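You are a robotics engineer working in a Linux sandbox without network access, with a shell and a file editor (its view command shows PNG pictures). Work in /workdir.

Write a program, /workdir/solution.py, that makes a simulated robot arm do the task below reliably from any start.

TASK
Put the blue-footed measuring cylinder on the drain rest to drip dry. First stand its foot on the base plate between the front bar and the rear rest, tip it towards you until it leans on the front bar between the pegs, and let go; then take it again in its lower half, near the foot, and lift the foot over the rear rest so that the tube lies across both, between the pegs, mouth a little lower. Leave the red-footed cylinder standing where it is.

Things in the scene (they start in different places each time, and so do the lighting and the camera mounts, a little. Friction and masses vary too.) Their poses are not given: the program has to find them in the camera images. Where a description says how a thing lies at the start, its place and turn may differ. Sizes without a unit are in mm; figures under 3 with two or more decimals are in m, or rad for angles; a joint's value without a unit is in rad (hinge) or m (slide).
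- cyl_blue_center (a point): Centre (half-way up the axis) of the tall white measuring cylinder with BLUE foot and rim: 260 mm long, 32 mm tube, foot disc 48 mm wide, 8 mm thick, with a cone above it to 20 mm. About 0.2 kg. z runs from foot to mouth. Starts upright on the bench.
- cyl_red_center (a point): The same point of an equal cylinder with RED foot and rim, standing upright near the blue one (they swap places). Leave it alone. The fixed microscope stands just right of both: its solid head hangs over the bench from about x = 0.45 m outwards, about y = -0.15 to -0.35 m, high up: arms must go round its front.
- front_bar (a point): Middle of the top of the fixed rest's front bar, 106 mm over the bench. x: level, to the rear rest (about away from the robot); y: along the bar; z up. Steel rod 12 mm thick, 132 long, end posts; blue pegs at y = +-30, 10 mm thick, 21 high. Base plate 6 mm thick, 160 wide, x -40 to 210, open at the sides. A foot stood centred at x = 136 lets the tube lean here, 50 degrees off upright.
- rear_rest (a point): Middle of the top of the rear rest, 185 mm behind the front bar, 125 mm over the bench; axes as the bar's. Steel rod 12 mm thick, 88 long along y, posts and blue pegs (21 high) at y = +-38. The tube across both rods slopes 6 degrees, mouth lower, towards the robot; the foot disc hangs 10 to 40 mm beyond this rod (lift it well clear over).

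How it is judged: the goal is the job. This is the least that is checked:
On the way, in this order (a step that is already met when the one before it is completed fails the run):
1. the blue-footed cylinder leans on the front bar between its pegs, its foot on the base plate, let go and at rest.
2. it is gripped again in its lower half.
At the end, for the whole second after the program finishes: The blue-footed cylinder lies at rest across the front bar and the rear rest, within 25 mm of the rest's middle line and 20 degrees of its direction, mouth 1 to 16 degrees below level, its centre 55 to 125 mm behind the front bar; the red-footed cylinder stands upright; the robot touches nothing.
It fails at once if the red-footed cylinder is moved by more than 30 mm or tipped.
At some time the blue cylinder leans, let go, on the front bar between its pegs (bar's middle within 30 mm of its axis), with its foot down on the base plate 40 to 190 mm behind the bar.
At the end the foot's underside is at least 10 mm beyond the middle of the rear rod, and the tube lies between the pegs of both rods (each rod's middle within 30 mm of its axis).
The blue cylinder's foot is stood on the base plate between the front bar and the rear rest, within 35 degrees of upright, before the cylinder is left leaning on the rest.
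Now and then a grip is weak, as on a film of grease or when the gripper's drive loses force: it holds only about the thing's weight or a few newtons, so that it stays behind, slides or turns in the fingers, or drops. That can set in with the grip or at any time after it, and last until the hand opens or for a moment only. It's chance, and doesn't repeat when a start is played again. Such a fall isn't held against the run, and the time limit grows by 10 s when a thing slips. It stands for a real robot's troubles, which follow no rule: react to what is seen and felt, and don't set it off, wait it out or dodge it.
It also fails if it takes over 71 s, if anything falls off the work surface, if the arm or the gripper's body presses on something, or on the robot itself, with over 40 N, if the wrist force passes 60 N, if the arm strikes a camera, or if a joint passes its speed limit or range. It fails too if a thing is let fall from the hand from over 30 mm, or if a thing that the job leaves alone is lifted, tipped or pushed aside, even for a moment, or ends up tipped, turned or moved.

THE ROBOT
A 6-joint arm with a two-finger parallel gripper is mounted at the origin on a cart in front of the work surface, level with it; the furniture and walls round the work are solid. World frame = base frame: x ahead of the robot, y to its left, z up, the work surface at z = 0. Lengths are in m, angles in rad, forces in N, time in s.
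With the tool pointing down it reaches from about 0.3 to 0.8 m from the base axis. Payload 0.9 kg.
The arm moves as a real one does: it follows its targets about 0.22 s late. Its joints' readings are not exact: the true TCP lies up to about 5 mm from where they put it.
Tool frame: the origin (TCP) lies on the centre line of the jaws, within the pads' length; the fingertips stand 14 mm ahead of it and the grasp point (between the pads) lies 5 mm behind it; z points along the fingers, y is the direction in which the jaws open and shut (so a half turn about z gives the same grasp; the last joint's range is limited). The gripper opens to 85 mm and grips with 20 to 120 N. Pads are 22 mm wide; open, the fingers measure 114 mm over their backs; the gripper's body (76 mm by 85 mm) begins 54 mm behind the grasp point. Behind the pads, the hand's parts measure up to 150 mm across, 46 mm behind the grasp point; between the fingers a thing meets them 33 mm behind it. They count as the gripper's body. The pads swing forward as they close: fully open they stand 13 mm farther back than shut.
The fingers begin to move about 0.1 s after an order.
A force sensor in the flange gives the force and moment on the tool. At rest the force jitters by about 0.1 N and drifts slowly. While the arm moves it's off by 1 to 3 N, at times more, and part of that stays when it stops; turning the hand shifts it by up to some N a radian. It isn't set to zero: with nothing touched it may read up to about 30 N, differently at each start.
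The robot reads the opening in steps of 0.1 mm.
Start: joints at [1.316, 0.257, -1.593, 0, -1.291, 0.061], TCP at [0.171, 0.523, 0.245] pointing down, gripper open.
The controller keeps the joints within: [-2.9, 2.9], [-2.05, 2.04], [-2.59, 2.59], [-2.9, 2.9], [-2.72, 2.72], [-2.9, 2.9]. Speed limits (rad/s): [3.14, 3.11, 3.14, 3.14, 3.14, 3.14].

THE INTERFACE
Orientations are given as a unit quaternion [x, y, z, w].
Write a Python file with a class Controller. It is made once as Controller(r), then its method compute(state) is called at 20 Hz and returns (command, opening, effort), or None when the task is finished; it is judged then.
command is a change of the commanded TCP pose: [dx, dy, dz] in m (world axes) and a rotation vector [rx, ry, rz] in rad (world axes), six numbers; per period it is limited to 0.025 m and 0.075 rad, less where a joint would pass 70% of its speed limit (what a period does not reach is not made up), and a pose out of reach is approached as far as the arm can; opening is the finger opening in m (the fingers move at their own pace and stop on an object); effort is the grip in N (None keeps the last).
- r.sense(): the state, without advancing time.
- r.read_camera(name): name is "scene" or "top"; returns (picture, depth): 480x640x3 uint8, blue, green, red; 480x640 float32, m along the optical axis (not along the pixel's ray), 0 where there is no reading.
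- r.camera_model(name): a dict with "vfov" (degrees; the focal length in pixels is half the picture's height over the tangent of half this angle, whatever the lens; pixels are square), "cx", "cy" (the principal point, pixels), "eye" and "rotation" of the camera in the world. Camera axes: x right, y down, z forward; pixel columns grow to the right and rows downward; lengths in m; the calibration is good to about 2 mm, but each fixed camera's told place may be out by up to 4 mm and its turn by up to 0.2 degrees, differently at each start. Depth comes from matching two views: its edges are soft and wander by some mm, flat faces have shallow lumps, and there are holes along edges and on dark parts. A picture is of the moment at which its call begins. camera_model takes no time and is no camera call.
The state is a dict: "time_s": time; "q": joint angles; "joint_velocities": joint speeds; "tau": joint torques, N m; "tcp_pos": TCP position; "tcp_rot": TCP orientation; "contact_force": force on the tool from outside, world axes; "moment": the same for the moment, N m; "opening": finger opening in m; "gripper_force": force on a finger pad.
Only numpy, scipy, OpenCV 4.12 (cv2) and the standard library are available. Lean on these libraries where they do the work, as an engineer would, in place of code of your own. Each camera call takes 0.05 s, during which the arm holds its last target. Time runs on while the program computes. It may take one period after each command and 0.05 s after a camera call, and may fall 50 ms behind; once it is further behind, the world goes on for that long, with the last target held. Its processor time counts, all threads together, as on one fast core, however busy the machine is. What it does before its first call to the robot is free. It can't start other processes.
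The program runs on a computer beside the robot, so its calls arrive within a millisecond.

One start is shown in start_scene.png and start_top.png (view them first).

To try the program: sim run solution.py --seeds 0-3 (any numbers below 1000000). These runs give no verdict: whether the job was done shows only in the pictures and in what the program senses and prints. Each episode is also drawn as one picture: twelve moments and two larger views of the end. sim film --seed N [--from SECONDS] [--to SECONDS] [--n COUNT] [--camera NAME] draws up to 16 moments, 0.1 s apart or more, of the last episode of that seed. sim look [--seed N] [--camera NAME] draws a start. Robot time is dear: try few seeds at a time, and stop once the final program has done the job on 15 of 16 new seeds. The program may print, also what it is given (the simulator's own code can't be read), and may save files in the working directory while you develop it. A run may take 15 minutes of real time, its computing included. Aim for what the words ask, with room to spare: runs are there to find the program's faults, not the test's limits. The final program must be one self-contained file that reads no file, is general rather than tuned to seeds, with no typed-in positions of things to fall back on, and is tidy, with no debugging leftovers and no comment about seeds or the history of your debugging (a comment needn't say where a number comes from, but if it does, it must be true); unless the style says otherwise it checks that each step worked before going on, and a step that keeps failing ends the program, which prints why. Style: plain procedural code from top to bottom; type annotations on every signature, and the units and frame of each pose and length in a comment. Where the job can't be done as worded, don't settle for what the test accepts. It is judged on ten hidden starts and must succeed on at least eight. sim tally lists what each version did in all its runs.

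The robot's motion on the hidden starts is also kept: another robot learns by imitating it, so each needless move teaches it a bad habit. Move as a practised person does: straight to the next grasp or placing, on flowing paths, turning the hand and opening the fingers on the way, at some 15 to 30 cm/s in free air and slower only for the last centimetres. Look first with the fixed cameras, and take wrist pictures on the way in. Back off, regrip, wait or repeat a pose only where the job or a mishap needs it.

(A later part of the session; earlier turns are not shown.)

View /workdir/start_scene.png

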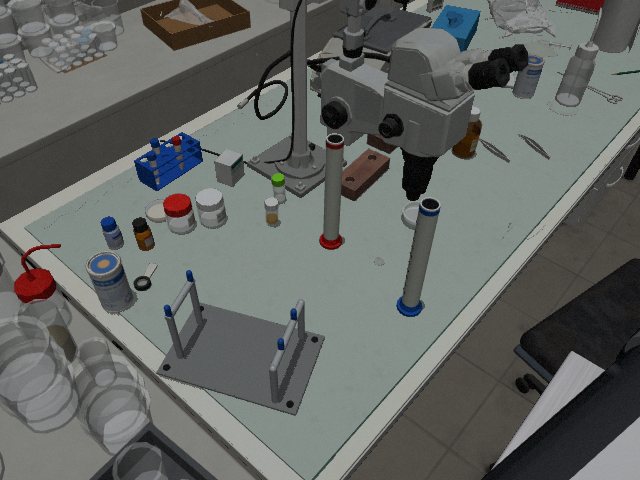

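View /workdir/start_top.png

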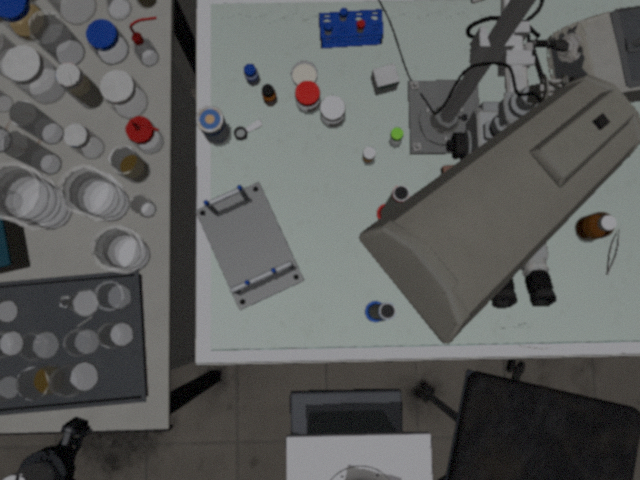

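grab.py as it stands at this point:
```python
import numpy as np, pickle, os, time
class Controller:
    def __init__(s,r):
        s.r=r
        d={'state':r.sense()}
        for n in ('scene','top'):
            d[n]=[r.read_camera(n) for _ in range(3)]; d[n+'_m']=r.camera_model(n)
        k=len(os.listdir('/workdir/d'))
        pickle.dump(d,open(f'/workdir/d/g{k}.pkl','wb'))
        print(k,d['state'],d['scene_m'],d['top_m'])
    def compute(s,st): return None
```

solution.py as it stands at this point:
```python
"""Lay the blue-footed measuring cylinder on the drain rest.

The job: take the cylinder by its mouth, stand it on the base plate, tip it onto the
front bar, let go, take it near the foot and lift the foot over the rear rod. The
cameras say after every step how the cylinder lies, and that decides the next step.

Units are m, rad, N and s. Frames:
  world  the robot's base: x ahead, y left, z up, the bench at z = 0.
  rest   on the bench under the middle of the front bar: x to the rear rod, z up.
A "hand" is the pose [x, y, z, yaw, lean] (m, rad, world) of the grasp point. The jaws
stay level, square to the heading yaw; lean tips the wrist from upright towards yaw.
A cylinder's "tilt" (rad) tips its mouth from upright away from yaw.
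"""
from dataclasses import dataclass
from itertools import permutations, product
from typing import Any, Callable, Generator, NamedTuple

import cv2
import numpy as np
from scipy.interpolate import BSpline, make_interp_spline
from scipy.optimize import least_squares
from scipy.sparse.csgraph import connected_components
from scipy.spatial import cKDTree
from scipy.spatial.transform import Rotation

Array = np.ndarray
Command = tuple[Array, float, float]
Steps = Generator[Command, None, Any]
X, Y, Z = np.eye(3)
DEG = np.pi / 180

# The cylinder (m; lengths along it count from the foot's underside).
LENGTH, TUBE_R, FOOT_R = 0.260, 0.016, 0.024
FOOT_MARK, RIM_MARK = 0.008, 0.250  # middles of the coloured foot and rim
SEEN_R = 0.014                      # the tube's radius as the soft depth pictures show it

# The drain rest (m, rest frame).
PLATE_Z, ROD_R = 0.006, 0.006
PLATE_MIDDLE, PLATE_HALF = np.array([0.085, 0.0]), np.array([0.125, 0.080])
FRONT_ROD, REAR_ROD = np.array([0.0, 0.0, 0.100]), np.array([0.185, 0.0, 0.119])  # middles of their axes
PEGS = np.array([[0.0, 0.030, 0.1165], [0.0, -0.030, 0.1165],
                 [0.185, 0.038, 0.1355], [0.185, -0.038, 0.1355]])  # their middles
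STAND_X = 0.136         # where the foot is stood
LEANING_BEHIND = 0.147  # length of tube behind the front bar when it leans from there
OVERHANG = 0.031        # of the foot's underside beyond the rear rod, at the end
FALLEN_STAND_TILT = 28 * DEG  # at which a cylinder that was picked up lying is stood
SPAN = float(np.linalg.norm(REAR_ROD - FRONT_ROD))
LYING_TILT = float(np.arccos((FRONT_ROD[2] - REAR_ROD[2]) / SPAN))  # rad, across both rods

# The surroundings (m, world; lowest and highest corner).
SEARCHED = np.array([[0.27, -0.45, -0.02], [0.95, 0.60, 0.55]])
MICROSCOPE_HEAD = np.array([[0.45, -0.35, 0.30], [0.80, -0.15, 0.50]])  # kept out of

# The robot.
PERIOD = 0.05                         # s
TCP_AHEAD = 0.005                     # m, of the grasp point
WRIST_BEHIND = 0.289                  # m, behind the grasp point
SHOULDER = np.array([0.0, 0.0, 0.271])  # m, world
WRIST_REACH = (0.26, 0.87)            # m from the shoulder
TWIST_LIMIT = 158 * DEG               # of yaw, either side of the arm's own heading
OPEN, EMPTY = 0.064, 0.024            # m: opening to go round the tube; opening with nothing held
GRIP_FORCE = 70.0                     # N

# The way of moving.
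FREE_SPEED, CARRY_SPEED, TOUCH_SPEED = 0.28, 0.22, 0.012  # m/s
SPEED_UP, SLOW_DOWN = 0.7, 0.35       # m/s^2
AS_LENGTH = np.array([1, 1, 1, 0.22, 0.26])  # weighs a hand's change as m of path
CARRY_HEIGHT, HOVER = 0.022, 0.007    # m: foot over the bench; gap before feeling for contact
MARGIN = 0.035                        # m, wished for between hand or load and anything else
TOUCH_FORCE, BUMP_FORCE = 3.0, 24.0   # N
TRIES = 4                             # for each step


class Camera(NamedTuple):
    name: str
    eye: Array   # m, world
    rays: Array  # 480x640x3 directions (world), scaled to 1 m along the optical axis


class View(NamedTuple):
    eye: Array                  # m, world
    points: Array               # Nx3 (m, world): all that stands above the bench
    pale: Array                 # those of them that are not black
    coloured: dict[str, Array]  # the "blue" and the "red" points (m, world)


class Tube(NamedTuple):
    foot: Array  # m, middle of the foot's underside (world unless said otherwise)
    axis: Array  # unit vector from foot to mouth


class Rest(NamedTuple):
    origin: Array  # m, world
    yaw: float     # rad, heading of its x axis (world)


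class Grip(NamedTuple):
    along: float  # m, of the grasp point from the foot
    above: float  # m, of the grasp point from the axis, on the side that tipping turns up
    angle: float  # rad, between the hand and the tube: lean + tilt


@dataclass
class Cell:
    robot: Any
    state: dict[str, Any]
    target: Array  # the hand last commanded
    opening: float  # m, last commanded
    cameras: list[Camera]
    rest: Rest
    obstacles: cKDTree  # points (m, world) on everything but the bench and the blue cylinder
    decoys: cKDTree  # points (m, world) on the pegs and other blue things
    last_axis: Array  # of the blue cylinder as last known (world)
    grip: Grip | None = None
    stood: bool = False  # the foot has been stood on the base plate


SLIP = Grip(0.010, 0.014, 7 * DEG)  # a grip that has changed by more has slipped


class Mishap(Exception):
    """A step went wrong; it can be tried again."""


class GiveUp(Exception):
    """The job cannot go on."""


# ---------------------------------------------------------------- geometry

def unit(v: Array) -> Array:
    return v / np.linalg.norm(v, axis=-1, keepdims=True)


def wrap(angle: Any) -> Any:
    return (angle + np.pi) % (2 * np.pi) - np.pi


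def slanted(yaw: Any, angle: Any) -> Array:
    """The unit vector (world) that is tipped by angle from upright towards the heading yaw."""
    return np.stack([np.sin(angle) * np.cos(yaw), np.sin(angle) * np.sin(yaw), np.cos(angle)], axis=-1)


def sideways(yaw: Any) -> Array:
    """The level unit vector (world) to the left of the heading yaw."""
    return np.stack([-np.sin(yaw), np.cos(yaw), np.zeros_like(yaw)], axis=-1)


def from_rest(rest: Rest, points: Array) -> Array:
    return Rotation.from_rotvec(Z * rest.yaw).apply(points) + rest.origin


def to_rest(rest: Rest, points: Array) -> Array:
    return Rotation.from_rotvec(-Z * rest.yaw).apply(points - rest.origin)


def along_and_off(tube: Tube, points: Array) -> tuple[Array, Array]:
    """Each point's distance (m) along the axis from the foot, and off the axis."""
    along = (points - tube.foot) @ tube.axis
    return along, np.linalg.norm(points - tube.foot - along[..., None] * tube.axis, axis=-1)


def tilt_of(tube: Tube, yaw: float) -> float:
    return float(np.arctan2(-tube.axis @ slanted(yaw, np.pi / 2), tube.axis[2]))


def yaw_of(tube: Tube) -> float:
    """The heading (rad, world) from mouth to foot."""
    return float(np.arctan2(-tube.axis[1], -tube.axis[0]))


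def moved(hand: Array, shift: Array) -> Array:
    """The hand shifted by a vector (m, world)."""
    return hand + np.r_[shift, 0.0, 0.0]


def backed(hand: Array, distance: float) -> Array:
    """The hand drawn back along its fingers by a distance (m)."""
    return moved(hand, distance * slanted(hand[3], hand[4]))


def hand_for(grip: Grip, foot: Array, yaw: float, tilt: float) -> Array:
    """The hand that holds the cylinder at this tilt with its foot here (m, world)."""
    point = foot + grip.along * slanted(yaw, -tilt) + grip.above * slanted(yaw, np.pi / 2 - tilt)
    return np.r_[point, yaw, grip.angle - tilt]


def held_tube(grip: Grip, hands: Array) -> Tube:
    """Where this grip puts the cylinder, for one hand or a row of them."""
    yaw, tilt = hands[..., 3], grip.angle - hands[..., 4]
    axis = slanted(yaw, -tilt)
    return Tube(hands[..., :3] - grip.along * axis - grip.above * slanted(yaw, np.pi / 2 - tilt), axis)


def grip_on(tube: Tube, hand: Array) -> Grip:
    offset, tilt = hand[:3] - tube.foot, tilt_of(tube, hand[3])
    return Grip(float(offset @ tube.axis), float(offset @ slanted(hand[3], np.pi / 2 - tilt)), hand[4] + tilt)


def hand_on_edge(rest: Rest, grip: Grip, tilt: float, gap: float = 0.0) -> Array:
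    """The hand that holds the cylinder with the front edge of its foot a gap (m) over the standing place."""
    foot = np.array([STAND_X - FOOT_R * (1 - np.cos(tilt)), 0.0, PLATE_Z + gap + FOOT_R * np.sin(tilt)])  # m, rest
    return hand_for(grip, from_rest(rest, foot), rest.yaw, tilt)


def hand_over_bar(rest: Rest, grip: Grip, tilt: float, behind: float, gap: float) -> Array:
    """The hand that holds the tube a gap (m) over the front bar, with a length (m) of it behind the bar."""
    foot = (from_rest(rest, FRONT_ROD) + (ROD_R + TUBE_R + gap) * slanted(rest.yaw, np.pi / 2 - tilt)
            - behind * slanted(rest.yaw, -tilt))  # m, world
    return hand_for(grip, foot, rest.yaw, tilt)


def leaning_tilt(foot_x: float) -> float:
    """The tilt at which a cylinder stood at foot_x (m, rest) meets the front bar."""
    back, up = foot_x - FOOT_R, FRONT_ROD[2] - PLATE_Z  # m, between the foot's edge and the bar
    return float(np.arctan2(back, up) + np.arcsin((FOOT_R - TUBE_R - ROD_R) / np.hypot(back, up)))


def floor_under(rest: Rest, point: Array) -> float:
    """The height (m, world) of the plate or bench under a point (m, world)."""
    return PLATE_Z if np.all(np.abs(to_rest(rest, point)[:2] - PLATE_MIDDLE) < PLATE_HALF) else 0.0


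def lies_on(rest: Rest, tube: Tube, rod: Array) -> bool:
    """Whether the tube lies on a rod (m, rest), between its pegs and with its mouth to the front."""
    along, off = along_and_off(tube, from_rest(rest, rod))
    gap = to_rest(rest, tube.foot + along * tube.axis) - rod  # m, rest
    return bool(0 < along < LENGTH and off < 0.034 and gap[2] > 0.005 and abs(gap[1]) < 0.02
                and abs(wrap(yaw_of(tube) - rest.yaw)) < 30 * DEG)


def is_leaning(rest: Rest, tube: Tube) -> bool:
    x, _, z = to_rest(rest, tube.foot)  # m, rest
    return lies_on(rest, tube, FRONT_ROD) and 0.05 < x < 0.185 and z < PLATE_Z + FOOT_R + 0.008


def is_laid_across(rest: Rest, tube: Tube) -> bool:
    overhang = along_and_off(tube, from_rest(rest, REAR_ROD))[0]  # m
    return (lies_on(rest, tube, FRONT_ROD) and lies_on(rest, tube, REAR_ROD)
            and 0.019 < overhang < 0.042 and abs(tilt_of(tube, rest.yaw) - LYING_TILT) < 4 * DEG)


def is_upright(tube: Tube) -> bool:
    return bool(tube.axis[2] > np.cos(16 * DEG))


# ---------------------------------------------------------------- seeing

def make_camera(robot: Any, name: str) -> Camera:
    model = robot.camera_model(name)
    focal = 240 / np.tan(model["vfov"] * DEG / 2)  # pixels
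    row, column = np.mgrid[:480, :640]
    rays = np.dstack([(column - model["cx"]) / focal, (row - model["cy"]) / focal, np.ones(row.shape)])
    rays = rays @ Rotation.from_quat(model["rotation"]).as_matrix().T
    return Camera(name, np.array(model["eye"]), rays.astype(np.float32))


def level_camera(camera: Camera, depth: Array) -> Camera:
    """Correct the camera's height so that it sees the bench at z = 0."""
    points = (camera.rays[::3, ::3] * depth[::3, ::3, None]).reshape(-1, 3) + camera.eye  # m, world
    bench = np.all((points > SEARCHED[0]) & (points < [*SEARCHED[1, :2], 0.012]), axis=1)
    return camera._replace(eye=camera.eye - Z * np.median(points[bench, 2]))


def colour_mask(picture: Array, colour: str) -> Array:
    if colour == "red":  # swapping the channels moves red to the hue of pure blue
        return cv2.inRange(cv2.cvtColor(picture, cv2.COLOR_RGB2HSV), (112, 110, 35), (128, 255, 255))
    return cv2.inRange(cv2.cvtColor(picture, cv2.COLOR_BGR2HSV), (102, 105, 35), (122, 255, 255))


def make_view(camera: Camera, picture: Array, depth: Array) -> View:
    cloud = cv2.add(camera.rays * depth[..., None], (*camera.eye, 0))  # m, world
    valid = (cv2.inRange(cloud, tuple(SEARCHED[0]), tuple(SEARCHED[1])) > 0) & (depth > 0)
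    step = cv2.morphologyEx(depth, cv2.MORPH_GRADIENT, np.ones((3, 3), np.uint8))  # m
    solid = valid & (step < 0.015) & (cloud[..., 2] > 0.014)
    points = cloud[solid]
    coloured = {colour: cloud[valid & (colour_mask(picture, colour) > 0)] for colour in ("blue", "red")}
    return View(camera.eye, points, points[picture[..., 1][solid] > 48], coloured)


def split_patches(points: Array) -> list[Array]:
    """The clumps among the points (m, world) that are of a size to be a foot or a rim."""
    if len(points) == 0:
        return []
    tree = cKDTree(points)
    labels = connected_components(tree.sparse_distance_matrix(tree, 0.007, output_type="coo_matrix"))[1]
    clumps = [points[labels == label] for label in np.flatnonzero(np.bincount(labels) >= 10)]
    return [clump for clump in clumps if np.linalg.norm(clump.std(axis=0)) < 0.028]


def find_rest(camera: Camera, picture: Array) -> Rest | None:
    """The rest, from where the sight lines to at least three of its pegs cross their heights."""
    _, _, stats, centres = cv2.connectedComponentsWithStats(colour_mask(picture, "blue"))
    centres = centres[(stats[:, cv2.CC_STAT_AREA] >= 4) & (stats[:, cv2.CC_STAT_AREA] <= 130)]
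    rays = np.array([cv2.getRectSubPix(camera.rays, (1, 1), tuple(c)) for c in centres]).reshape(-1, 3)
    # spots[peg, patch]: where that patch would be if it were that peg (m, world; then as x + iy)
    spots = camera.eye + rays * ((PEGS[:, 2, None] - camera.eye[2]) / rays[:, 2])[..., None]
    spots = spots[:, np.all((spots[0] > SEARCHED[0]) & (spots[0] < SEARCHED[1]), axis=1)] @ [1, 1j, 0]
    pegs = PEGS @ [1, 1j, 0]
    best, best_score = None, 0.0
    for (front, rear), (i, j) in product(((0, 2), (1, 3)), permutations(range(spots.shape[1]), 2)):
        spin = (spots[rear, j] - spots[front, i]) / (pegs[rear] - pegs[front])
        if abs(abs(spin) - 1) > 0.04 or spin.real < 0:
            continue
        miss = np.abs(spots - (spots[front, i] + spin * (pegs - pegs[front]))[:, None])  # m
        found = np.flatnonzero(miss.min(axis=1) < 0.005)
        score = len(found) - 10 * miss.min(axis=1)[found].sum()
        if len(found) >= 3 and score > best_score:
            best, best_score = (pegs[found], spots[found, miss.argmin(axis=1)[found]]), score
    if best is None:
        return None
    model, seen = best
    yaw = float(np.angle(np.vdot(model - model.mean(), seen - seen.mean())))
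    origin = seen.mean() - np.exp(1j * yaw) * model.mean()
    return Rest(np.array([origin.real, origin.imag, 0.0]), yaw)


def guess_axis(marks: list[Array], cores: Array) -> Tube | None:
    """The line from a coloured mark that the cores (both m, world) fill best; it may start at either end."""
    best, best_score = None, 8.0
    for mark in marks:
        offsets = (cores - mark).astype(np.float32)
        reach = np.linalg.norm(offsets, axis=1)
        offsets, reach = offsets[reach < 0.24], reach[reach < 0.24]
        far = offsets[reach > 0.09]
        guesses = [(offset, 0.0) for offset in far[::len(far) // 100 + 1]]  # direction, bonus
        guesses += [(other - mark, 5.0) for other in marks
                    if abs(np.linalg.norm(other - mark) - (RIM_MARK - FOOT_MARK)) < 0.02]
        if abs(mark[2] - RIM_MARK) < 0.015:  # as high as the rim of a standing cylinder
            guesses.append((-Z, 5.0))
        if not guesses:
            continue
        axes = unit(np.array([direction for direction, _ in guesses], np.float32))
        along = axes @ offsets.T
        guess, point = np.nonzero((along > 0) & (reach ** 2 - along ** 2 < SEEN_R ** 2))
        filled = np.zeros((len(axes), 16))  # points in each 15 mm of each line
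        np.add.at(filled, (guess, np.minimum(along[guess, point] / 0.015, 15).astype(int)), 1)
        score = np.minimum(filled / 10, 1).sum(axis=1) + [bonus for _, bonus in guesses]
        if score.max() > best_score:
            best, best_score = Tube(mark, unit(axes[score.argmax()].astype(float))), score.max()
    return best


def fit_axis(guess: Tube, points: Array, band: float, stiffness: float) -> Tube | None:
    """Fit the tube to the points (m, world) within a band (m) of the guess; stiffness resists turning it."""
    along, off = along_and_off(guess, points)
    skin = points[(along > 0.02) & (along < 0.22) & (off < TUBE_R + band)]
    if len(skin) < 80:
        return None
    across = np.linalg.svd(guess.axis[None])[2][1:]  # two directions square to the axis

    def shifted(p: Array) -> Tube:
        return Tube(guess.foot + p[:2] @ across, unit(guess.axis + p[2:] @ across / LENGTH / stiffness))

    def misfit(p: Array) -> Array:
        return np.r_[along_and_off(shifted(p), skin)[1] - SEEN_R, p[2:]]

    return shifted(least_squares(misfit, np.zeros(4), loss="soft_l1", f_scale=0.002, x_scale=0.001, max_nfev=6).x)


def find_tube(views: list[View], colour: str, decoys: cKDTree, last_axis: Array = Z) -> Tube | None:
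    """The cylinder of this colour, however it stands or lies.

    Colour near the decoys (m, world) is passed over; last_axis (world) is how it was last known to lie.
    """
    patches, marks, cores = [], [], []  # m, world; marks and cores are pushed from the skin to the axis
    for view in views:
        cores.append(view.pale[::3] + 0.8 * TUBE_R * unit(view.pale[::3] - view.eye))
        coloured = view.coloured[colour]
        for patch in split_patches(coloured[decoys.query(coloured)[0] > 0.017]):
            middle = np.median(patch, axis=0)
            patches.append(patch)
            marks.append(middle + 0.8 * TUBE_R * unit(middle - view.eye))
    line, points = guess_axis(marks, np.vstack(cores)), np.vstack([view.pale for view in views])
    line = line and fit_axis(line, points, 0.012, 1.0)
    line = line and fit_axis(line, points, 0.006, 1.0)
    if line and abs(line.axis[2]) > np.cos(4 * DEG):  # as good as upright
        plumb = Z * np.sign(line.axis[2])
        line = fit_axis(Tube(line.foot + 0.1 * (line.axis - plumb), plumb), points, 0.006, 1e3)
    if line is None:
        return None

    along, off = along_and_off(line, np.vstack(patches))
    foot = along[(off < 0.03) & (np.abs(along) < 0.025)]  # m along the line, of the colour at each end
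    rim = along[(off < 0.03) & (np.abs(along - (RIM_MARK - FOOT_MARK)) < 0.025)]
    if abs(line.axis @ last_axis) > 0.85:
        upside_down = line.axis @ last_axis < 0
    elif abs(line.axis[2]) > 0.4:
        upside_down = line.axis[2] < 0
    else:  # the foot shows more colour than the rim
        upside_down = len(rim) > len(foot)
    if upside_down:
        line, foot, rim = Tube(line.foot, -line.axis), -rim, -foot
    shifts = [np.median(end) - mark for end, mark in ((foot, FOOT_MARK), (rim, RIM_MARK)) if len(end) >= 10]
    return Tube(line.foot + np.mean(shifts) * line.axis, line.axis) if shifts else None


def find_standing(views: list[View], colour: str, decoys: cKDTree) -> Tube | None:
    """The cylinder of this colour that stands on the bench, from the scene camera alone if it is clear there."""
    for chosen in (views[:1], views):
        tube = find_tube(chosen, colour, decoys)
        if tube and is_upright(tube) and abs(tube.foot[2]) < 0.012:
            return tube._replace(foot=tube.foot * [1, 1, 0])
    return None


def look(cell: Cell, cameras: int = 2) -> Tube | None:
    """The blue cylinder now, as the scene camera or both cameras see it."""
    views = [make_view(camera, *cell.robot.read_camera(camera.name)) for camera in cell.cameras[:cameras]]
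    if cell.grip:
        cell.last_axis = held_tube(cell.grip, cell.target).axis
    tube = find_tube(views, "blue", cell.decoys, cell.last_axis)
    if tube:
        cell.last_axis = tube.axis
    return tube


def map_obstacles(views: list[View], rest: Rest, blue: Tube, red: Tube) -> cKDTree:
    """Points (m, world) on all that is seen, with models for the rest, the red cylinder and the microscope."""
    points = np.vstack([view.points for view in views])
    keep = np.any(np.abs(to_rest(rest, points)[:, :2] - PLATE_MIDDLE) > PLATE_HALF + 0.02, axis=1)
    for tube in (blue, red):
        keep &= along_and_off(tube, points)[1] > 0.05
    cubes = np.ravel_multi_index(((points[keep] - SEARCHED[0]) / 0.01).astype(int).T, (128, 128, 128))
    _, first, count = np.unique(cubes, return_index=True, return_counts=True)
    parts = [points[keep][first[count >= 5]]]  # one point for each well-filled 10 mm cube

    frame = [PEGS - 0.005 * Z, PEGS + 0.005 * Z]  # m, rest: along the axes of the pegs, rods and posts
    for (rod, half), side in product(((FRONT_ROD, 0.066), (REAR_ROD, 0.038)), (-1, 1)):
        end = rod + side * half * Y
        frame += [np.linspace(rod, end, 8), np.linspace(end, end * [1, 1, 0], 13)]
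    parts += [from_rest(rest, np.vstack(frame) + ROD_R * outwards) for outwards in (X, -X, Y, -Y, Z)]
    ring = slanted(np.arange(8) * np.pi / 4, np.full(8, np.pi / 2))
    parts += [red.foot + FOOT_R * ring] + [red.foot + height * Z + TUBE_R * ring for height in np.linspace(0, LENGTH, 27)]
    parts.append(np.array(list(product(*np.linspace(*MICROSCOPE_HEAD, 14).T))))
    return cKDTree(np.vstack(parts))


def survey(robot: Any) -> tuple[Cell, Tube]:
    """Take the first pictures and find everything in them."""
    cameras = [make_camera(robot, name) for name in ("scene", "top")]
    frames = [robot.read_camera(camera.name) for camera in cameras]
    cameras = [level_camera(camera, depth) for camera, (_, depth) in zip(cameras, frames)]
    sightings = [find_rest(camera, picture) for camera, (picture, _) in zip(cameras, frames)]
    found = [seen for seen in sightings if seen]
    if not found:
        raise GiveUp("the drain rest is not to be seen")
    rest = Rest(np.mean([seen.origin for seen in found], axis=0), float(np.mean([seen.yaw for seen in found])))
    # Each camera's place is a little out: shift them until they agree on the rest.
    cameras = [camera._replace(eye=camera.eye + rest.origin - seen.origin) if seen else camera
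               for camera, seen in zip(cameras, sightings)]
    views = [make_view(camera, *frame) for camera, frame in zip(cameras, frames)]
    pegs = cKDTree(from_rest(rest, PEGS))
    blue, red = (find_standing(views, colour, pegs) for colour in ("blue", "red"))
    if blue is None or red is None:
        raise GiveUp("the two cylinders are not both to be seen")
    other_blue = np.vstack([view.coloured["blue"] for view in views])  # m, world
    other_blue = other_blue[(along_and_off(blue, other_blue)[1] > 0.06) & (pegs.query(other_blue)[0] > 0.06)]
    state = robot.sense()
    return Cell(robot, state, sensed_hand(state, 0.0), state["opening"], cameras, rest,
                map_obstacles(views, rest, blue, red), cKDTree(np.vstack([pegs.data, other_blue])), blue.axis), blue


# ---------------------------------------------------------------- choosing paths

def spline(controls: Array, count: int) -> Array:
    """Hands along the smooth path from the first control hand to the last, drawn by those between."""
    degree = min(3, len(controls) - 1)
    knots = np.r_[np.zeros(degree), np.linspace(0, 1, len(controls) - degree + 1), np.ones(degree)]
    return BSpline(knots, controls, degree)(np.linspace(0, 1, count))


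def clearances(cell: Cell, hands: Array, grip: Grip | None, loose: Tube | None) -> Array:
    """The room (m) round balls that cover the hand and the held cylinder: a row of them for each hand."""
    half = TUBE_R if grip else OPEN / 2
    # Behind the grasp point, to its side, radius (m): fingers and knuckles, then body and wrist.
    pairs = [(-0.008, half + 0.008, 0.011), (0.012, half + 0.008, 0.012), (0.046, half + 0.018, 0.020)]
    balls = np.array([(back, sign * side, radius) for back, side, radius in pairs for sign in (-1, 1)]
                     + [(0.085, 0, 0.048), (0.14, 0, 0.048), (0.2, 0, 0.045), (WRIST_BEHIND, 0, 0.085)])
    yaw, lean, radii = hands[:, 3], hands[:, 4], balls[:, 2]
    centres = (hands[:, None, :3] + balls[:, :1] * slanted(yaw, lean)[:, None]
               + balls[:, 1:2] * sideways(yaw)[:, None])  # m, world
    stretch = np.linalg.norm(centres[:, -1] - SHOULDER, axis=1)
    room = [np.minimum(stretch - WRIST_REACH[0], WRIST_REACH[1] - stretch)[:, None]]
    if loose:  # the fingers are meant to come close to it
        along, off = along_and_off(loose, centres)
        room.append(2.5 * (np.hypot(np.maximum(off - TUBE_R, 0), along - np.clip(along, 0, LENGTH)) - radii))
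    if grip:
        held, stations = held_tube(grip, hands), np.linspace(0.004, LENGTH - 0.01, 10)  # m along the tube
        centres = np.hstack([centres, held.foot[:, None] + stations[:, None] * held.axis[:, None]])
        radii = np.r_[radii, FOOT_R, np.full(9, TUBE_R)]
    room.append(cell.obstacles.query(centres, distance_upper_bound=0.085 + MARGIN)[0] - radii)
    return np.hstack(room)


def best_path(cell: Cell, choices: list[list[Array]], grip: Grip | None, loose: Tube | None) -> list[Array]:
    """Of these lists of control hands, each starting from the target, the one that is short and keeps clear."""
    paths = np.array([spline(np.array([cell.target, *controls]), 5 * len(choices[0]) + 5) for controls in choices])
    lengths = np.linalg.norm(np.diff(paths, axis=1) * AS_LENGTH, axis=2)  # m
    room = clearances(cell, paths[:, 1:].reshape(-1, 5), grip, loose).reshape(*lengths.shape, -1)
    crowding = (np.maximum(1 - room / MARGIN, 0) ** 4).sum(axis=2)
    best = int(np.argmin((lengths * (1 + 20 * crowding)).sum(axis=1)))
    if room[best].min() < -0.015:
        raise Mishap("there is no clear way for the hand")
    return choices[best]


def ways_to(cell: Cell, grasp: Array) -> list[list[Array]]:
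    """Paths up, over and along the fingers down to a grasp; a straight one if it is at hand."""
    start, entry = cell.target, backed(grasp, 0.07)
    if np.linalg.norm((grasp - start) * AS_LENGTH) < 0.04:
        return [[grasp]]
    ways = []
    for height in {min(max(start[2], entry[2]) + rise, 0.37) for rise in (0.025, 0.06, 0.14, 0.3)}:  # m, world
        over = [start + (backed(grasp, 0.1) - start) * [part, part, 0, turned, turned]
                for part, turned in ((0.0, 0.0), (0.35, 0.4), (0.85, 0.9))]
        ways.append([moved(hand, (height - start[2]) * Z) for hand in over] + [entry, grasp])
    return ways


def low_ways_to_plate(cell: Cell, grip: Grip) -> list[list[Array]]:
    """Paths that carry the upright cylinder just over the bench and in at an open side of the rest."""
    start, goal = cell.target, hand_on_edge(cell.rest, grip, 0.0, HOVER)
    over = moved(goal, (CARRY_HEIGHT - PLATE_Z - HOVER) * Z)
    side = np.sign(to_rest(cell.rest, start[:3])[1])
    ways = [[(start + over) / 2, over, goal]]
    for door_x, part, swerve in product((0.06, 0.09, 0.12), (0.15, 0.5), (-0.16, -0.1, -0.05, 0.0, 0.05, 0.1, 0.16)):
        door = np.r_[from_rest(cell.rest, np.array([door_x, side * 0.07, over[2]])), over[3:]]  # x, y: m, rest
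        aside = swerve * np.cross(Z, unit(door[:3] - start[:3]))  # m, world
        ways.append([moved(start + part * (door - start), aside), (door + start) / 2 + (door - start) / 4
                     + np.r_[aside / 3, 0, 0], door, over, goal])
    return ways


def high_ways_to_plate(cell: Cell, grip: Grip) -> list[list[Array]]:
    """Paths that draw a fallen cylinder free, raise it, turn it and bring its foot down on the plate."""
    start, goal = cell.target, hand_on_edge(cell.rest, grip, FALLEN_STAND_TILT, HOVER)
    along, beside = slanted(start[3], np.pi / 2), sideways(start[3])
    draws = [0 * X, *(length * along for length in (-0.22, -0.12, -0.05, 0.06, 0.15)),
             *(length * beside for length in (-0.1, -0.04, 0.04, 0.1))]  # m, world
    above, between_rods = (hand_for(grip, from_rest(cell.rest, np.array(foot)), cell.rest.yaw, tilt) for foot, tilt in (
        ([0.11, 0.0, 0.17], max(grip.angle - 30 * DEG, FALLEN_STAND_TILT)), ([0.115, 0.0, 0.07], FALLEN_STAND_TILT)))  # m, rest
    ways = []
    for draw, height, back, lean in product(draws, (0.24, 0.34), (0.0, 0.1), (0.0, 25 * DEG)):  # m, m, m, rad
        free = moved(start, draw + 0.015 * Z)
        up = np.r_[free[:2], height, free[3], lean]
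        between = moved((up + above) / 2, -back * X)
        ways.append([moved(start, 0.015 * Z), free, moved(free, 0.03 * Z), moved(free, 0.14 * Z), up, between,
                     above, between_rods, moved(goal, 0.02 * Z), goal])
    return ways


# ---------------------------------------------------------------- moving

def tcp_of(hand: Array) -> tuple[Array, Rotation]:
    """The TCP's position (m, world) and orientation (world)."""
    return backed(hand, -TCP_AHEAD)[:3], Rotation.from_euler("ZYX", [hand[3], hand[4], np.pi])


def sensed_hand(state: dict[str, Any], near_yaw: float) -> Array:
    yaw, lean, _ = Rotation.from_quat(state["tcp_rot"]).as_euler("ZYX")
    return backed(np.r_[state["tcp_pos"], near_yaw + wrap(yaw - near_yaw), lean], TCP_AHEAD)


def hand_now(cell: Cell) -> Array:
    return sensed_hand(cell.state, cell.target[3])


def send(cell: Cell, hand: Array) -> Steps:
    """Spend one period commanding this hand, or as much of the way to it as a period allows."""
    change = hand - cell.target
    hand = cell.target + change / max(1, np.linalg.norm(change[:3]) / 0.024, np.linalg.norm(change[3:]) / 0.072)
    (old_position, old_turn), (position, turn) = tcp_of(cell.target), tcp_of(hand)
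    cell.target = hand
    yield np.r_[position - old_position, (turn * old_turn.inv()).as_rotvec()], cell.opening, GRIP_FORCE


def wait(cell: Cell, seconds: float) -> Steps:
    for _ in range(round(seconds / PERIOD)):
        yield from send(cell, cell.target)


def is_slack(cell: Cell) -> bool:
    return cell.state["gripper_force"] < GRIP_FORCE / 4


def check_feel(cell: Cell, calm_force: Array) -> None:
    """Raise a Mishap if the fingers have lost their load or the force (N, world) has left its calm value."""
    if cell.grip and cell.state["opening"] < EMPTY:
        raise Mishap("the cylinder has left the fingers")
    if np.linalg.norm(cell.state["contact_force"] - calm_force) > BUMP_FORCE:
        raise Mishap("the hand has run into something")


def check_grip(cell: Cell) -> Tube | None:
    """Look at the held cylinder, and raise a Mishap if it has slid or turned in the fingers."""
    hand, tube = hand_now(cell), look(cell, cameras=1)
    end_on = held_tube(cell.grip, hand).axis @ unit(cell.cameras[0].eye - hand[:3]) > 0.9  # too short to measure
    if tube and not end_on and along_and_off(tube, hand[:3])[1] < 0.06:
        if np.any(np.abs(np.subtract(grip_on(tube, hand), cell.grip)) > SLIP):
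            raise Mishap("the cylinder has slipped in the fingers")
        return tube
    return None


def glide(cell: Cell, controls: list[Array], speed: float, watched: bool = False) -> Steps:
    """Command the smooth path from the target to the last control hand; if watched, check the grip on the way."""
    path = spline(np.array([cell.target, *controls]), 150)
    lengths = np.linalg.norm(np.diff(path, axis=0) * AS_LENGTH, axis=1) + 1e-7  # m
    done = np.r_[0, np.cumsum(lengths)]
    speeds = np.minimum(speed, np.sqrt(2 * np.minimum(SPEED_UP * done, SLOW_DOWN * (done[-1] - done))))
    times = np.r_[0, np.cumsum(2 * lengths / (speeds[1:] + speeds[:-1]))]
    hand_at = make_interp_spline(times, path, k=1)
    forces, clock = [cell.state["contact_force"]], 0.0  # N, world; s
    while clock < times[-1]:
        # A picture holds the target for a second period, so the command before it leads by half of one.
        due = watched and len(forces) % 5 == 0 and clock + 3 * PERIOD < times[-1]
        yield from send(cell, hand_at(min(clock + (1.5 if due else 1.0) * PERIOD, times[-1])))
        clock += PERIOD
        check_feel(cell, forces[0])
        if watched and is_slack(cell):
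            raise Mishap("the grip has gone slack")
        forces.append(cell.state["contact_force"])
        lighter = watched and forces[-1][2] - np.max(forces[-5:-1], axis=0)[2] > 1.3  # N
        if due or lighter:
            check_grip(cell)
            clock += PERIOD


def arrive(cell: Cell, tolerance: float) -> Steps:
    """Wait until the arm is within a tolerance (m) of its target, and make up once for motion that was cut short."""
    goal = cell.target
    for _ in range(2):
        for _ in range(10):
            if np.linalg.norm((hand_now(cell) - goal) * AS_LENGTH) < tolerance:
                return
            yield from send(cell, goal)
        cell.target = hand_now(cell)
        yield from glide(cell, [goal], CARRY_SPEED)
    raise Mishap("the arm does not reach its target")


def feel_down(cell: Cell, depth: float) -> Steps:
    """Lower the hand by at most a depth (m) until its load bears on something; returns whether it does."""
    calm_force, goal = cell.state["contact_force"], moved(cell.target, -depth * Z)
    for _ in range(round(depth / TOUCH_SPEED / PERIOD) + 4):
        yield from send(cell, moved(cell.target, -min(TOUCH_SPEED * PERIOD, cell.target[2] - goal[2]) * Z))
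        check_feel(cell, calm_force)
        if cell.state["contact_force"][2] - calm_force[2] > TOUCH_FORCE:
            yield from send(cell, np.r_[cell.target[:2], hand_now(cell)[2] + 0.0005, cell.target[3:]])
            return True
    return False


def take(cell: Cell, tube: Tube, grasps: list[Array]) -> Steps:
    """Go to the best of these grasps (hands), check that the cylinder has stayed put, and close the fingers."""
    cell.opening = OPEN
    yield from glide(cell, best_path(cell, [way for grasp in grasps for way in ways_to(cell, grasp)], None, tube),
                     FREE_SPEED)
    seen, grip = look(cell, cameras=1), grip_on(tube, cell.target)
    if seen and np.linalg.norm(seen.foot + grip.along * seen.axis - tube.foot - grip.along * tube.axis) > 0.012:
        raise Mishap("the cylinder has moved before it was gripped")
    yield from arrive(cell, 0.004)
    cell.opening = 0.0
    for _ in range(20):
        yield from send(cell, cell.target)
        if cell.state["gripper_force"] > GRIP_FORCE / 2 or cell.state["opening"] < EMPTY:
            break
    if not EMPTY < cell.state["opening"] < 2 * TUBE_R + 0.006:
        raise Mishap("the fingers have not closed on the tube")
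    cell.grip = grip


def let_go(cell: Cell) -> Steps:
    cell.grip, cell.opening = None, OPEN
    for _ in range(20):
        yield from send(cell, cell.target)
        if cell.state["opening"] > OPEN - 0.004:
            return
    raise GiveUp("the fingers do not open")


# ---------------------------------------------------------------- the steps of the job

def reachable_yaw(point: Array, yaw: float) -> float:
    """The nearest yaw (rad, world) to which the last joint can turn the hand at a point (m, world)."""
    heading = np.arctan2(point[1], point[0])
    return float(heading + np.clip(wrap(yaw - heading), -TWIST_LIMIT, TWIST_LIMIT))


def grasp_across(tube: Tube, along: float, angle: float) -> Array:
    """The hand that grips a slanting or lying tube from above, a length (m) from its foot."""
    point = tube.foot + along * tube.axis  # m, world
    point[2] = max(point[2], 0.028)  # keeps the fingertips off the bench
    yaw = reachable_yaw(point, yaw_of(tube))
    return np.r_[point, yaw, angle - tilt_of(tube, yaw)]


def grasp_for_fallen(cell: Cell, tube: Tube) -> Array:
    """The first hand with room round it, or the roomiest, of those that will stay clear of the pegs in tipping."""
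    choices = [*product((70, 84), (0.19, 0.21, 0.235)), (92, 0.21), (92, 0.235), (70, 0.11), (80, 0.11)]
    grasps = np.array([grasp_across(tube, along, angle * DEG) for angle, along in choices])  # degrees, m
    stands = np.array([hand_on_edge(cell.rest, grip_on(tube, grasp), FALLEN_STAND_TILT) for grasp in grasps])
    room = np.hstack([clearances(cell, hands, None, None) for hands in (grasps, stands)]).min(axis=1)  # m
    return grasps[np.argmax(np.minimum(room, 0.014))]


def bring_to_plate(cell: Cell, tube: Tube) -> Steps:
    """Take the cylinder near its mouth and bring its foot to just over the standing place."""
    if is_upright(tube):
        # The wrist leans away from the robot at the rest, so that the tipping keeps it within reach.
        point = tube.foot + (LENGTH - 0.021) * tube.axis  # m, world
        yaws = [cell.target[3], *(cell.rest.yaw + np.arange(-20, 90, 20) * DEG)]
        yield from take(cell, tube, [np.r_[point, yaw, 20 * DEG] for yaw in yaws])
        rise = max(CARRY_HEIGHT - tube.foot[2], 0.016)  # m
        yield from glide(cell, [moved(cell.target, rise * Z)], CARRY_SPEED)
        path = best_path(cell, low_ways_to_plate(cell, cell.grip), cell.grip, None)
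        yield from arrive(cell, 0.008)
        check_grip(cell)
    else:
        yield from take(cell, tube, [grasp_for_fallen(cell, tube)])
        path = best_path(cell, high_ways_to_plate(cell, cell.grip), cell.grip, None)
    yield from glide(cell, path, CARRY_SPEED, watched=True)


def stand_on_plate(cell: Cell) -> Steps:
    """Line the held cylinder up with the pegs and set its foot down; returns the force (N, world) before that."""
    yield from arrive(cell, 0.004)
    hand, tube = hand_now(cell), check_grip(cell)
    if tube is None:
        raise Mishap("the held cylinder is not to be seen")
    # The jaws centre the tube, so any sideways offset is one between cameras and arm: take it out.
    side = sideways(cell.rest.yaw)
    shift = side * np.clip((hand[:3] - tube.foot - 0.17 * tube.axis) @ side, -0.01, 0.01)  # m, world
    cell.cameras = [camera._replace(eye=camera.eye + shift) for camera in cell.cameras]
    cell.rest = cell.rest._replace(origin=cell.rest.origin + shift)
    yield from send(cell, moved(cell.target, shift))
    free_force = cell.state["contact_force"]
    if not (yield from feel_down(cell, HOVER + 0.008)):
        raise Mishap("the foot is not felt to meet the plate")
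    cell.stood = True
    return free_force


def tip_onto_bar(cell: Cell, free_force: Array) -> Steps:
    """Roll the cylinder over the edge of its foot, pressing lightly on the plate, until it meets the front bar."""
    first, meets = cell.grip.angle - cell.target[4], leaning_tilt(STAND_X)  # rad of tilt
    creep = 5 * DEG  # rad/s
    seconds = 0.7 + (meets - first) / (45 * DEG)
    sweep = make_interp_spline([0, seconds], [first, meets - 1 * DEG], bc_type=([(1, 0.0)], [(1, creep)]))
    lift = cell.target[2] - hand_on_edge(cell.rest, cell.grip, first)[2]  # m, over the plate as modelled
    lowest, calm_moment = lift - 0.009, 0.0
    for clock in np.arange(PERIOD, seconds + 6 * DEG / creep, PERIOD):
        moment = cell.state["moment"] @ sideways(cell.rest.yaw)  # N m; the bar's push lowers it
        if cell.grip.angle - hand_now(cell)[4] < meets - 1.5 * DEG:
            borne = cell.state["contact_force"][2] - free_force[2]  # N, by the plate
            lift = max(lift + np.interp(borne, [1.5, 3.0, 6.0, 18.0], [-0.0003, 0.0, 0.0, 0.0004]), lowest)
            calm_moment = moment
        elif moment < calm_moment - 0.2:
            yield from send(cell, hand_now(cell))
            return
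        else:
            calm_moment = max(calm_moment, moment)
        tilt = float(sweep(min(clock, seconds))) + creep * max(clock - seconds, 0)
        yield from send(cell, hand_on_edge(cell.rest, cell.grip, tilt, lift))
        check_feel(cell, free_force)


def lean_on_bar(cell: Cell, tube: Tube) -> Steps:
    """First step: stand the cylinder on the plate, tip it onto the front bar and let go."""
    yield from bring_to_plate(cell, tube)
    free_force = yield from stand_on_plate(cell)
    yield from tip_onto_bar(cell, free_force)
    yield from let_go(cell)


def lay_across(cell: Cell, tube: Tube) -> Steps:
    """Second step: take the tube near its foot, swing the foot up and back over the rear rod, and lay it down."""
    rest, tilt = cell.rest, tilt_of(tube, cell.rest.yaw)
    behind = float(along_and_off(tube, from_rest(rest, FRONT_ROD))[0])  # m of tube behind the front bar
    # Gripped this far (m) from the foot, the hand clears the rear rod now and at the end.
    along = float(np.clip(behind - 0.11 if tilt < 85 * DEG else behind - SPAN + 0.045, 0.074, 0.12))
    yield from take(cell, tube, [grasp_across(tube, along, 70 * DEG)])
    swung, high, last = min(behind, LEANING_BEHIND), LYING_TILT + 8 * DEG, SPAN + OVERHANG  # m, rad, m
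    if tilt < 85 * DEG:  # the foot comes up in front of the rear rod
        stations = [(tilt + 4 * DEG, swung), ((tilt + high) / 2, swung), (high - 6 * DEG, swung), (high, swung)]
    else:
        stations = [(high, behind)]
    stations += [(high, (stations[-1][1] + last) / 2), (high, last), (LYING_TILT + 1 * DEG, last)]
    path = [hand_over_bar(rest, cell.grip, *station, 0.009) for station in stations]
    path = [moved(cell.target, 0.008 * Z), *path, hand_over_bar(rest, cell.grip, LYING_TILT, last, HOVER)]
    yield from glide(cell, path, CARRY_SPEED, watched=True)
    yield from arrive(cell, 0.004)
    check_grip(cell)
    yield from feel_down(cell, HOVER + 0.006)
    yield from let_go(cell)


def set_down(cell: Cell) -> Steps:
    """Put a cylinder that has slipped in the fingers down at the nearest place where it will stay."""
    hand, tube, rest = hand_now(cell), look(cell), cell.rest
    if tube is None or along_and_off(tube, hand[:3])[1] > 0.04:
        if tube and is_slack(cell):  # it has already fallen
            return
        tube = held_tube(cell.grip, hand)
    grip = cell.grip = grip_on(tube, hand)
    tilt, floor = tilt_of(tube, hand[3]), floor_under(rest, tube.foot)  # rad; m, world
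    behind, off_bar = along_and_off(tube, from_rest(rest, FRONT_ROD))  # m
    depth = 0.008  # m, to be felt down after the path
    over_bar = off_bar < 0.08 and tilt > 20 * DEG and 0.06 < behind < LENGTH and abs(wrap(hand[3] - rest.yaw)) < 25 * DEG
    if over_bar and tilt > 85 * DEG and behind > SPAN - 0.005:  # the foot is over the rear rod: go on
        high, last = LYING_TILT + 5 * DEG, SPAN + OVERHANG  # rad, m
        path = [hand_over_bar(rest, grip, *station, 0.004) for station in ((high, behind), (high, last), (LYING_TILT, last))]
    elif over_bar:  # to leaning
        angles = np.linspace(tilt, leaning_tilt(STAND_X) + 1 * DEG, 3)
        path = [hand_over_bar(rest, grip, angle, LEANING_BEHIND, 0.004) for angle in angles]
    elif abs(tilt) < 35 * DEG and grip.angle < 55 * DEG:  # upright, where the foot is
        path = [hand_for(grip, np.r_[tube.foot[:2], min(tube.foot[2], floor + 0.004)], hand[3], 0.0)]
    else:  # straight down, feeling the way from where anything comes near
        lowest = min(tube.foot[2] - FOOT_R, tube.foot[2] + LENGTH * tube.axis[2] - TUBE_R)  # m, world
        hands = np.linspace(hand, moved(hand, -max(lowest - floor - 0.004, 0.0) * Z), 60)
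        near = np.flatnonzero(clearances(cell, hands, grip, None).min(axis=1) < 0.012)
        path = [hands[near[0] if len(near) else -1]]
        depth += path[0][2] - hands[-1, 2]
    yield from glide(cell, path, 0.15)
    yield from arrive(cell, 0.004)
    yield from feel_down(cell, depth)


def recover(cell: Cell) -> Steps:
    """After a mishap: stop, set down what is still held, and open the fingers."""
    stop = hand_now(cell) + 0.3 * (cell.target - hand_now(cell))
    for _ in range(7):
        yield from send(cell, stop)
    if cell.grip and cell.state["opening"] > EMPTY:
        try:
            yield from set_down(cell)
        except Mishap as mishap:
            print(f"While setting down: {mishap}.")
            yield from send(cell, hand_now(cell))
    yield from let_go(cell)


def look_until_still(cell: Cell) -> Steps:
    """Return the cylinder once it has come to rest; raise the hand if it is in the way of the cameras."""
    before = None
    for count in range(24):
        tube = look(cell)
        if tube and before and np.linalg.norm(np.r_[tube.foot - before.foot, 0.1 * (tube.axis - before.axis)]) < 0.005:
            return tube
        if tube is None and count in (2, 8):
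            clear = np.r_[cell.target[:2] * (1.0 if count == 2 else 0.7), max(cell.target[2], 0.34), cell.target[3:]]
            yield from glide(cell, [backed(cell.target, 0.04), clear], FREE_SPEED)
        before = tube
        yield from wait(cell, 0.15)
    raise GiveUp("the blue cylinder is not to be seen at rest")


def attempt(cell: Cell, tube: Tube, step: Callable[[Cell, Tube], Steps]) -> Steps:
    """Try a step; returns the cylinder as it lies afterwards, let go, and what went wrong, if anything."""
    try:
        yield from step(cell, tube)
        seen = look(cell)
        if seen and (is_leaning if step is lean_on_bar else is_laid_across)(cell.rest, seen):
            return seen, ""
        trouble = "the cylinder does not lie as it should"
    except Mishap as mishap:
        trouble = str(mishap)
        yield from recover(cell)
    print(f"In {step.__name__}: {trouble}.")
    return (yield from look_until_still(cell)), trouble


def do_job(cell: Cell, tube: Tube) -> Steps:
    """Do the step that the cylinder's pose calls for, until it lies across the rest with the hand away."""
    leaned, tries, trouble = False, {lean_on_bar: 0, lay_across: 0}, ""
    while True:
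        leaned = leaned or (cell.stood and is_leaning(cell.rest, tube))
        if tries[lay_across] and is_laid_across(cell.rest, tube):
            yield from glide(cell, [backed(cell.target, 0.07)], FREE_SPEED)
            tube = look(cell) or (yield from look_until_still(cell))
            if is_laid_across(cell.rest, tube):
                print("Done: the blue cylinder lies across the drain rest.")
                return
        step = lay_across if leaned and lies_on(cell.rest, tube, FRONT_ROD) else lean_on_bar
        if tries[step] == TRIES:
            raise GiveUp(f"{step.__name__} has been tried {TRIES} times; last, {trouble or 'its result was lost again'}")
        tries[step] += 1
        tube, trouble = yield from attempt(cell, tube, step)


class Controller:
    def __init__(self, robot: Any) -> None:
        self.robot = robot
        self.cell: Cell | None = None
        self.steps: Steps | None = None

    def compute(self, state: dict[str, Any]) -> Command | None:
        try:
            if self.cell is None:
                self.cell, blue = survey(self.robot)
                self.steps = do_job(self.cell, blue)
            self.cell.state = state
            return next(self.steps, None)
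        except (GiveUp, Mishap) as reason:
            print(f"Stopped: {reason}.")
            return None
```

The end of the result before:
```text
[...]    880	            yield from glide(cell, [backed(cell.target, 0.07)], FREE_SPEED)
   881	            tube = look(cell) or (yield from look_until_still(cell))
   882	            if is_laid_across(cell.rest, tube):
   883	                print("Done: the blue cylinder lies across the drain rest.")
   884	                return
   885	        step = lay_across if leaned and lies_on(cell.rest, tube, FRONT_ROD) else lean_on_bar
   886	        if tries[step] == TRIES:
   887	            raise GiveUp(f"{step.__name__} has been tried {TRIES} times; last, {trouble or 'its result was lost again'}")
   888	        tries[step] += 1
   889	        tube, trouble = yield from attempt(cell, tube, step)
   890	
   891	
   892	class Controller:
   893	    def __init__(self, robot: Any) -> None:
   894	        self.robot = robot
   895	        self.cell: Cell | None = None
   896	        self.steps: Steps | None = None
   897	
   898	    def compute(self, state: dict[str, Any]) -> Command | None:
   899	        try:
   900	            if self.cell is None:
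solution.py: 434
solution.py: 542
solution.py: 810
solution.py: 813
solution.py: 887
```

```bash
cd /workdir; cat > ed.py <<'E'
s=open('solution.py').read()
def rep(a,b):
    global s
    assert s.count(a)==1,(s.count(a),a); s=s.replace(a,b)
rep('''    parts += [red.foot + FOOT_R * ring] + [red.foot + height * Z + TUBE_R * ring for height in np.linspace(0, LENGTH, 27)]
''','''    parts.append(red.foot + FOOT_R * ring)
    parts += [red.foot + height * Z + TUBE_R * ring for height in np.linspace(0, LENGTH, 27)]
''')
rep('''    above, between_rods = (hand_for(grip, from_rest(cell.rest, np.array(foot)), cell.rest.yaw, tilt) for foot, tilt in (
        ([0.11, 0.0, 0.17], max(grip.angle - 30 * DEG, FALLEN_STAND_TILT)), ([0.115, 0.0, 0.07], FALLEN_STAND_TILT)))  # m, rest
''','''    high_foot, low_foot = from_rest(cell.rest, np.array([[0.11, 0.0, 0.17], [0.115, 0.0, 0.07]]))  # m, rest to world
    above = hand_for(grip, high_foot, cell.rest.yaw, max(grip.angle - 30 * DEG, FALLEN_STAND_TILT))
    between_rods = hand_for(grip, low_foot, cell.rest.yaw, FALLEN_STAND_TILT)
''')
rep('''    over_bar = off_bar < 0.08 and tilt > 20 * DEG and 0.06 < behind < LENGTH and abs(wrap(hand[3] - rest.yaw)) < 25 * DEG
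''','''    over_bar = (off_bar < 0.08 and 0.06 < behind < LENGTH and tilt > 20 * DEG
                and abs(wrap(hand[3] - rest.yaw)) < 25 * DEG)
''')
rep('''        path = [hand_over_bar(rest, grip, *station, 0.004) for station in ((high, behind), (high, last), (LYING_TILT, last))]
''','''        stations = ((high, behind), (high, last), (LYING_TILT, last))
        path = [hand_over_bar(rest, grip, *station, 0.004) for station in stations]
''')
rep('''            raise GiveUp(f"{step.__name__} has been tried {TRIES} times; last, {trouble or 'its result was lost again'}")
''','''            raise GiveUp(f"{step.__name__} has been tried {TRIES} times; last, {trouble or 'it did not last'}")
''')
rep('''    for door_x, part, swerve in product((0.06, 0.09, 0.12), (0.15, 0.5), (-0.16, -0.1, -0.05, 0.0, 0.05, 0.1, 0.16)):
        door = np.r_[from_rest(cell.rest, np.array([door_x, side * 0.07, over[2]])), over[3:]]  # x, y: m, rest
        aside = swerve * np.cross(Z, unit(door[:3] - start[:3]))  # m, world
        ways.append([moved(start + part * (door - start), aside), (door + start) / 2 + (door - start) / 4
                     + np.r_[aside / 3, 0, 0], door, over, goal])
''','''    for door_x, part, swerve in product((0.06, 0.09, 0.12), (0.15, 0.5), (-0.16, -0.1, -0.05, 0.0, 0.05, 0.1, 0.16)):
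        door = np.r_[from_rest(cell.rest, np.array([door_x, side * 0.07, over[2]])), over[3:]]  # m, rest to world
        aside = swerve * np.cross(Z, unit(door[:3] - start[:3]))  # m, world
        ways.append([moved(start + part * (door - start), aside), moved(start + 0.75 * (door - start), aside / 3),
                     door, over, goal])
''')
rep('''    if tilt < 85 * DEG:  # the foot comes up in front of the rear rod
''','''    # A station is a tilt (rad) and the length of tube behind the front bar (m).
    if tilt < 85 * DEG:  # the foot comes up in front of the rear rod
''')
rep('''    choices = [*product((70, 84), (0.19, 0.21, 0.235)), (92, 0.21), (92, 0.235), (70, 0.11), (80, 0.11)]
    grasps = np.array([grasp_across(tube, along, angle * DEG) for angle, along in choices])  # degrees, m
''','''    # The angle to the tube (degrees) and the length from the foot (m), best first.
    choices = [*product((70, 84), (0.19, 0.21, 0.235)), (92, 0.21), (92, 0.235), (70, 0.11), (80, 0.11)]
    grasps = np.array([grasp_across(tube, along, angle * DEG) for angle, along in choices])
''')
rep("Units are m, rad, N and s. Frames:","Units are m, rad, N and s, for bare numbers too. Frames (world where none is named):")
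rep('''A cylinder's "tilt" (rad) tips its mouth from upright away from yaw.
''','''A cylinder's "tilt" (rad) tips its mouth from upright away from yaw.
A function that returns Steps yields one command for each control period.
''')
rep('''def is_leaning(rest: Rest, tube: Tube) -> bool:
''','''def is_leaning(rest: Rest, tube: Tube) -> bool:
    """Whether the tube lies on the front bar with its foot down on the plate."""
''')
rep('''def is_laid_across(rest: Rest, tube: Tube) -> bool:
''','''def is_laid_across(rest: Rest, tube: Tube) -> bool:
    """Whether the tube lies on both rods with its foot hanging beyond the rear one."""
''')
rep('''def from_rest(rest: Rest, points: Array) -> Array:
''','''def from_rest(rest: Rest, points: Array) -> Array:
    """Points (m, rest) in the world frame."""
''')
rep('''def to_rest(rest: Rest, points: Array) -> Array:
''','''def to_rest(rest: Rest, points: Array) -> Array:
    """Points (m, world) in the rest frame."""
''')
rep('''def sensed_hand(state: dict[str, Any], near_yaw: float) -> Array:
''','''def sensed_hand(state: dict[str, Any], near_yaw: float) -> Array:
    """The hand (m, rad, world) that the joints report, its yaw within half a turn of near_yaw."""
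''')
rep('''def tilt_of(tube: Tube, yaw: float) -> float:
''','''def tilt_of(tube: Tube, yaw: float) -> float:
    """The tube's tilt (rad) in the upright plane of the heading yaw (rad, world)."""
''')
open('solution.py','w').write(s)
E
python3 ed.py; awk 'length>120{print FILENAME": "FNR}' solution.py
sed -i 's/range(3)/range(1)/; /print/d' grab.py; sed -i "s/k=len(os.listdir('\/workdir\/d'))/k=int(d['top_m']['eye'][0]*1e7)/" grab.py; sim run grab.py --seeds 100-123 | tail -1
cat > t4.py <<'E'
import glob,pickle
from solution import *
np.set_printoptions(precision=0,suppress=True,linewidth=160)
class Rb:
    def __init__(s,d): s.d=d
    def camera_model(s,n): return s.d[n+'_m']
    def read_camera(s,n): return s.d[n][0]
    def sense(s): return s.d['state']
def ev(cell,ch,g,l):
    r=best_path(cell,ch,g,l);P=spline(np.array([cell.target,*r]),120);c=clearances(cell,P,g,l)
    c2=c[:,1:].copy();return r,'reach %3.0f min %3.0f (%d) len %.2f'%(c[:,0].min()*1e3,c2.min()*1e3,c2.min(0).argmin(),np.linalg.norm(np.diff(P[:,:3],axis=0),axis=1).sum())
import solution as S
mo=S.map_obstacles
def m2(v,r,b,red):
    global RED;RED=red;return mo(v,r,b,red)
S.map_obstacles=m2
for f in sorted(glob.glob('d/g???*.pkl')):
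    d=pickle.load(open(f,'rb'))
    try:
        cell,b=survey(Rb(d));point=b.foot+.239*b.axis
        n=[find_rest(c,d[c.name][0][0]) is not None for c in cell.cameras]
        gs=[np.r_[point,y,20*DEG] for y in [cell.target[3],*(cell.rest.yaw + np.arange(-20, 90, 20) * DEG)]]
        r,a=ev(cell,[w for g in gs for w in ways_to(cell,g)],None,b);g=grip_on(b,r[-1]);cell.target=moved(r[-1],.022*Z)
        r,c=ev(cell,low_ways_to_plate(cell,g),g,None)
        print(b.foot[:2]*1e3,'%.3f'%b.axis[2],RED.foot[:2]*1e3,cell.rest.origin[:2]*1e3,'%.0f'%(cell.rest.yaw/DEG),sum(n),a,'|',c)
    except Exception as e: print(f,repr(e))
E
python3 t4.py
```

```text
24 run
[487.  -7.] 1.000 [633. -17.] [508. 162.] 28 2 reach 243 min  29 (0) len 0.70 | reach  64 min  28 (14) len 0.30
[598.  17.] 1.000 [478. -54.] [489. 178.] 30 2 reach 197 min  30 (0) len 0.74 | reach  76 min  28 (14) len 0.23
[549. -33.] 1.000 [700. -61.] [501. 193.] 21 2 reach 233 min  29 (0) len 0.75 | reach  58 min  28 (14) len 0.29
[529.  -9.] 1.000 [696. -21.] [499. 201.] 22 2 reach 242 min  30 (0) len 0.72 | reach  57 min  27 (10) len 0.28
[438.  61.] 1.000 [636.  -5.] [507. 149.] 24 2 reach 240 min  31 (2) len 0.62 | reach  67 min  28 (10) len 0.32
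[697.  71.] 1.000 [499. -30.] [494. 187.] 33 2 reach 106 min  28 (0) len 0.77 | reach  69 min  24 (10) len 0.21
[555.  65.] 1.000 [455. -62.] [500. 196.] 26 2 reach 213 min  29 (0) len 0.68 | reach  58 min  27 (10) len 0.22
[423.  63.] 1.000 [613. -75.] [502. 191.] 29 2 reach 241 min  30 (0) len 0.61 | reach  59 min  28 (14) len 0.35
[454. -15.] 1.000 [685. -45.] [485. 210.] 26 2 reach 243 min  31 (2) len 0.69 | reach  66 min  27 (10) len 0.34
[593.  -4.] 1.000 [665. -47.] [507. 204.] 23 2 reach 228 min  31 (3) len 0.75 | reach  49 min  28 (14) len 0.26
[564.  32.] 1.000 [678. -30.] [466. 213.] 20 2 reach 207 min  29 (0) len 0.71 | reach  82 min  28 (14) len 0.23
[671. -77.] 1.000 [442. -55.] [485.  77.] 23 2 reach 135 min  28 (0) len 0.85 | reach 105 min  23 (10) len 0.22
[713. -82.] 1.000 [460.  21.] [508. 184.] 30 2 reach 110 min  28 (0) len 0.88 | reach  57 min  28 (14) len 0.35
[ 682. -106.] 1.000 [413. -60.] [495. 195.] 34 2 reach 147 min  26 (16) len 0.88 | reach  67 min  26 (6) len 0.39
[685.  28.] 1.000 [448. -72.] [493. 223.] 29 2 reach 119 min  28 (0) len 0.79 | reach  54 min  27 (10) len 0.27
[ 515. -126.] 1.000 [655. -63.] [475. 176.] 35 2 reach 246 min   6 (16) len 0.81 | reach  91 min   6 (6) len 0.39
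[574. -50.] 1.000 [659. -35.] [493. 170.] 32 2 reach 170 min  20 (14) len 0.78 | reach  77 min  28 (14) len 0.29
[677. -71.] 1.000 [472. -60.] [502. 217.] 24 2 reach 131 min  28 (0) len 0.85 | reach  48 min  28 (14) len 0.35
[560.  -8.] 1.000 [686.  -5.] [501. 161.] 31 2 reach 204 min  27 (0) len 0.74 | reach  72 min  28 (14) len 0.25
[557.  32.] 1.000 [463. -46.] [467. 215.] 36 2 reach 205 min  28 (0) len 0.71 | reach  83 min  28 (14) len 0.27
[697.   9.] 1.000 [440. -61.] [469. 196.] 25 2 reach 105 min  27 (0) len 0.81 | reach  84 min  26 (10) len 0.27
d/g4457399.pkl Mishap('there is no clear way for the hand')
[689.  29.] 1.000 [498. -62.] [501. 169.] 26 2 reach 111 min  27 (0) len 0.79 | reach  67 min  24 (10) len 0.21
[541. -24.] 1.000 [458.  16.] [465. 171.] 31 2 reach 194 min  24 (15) len 0.74 | reach 100 min  28 (14) len 0.27
```

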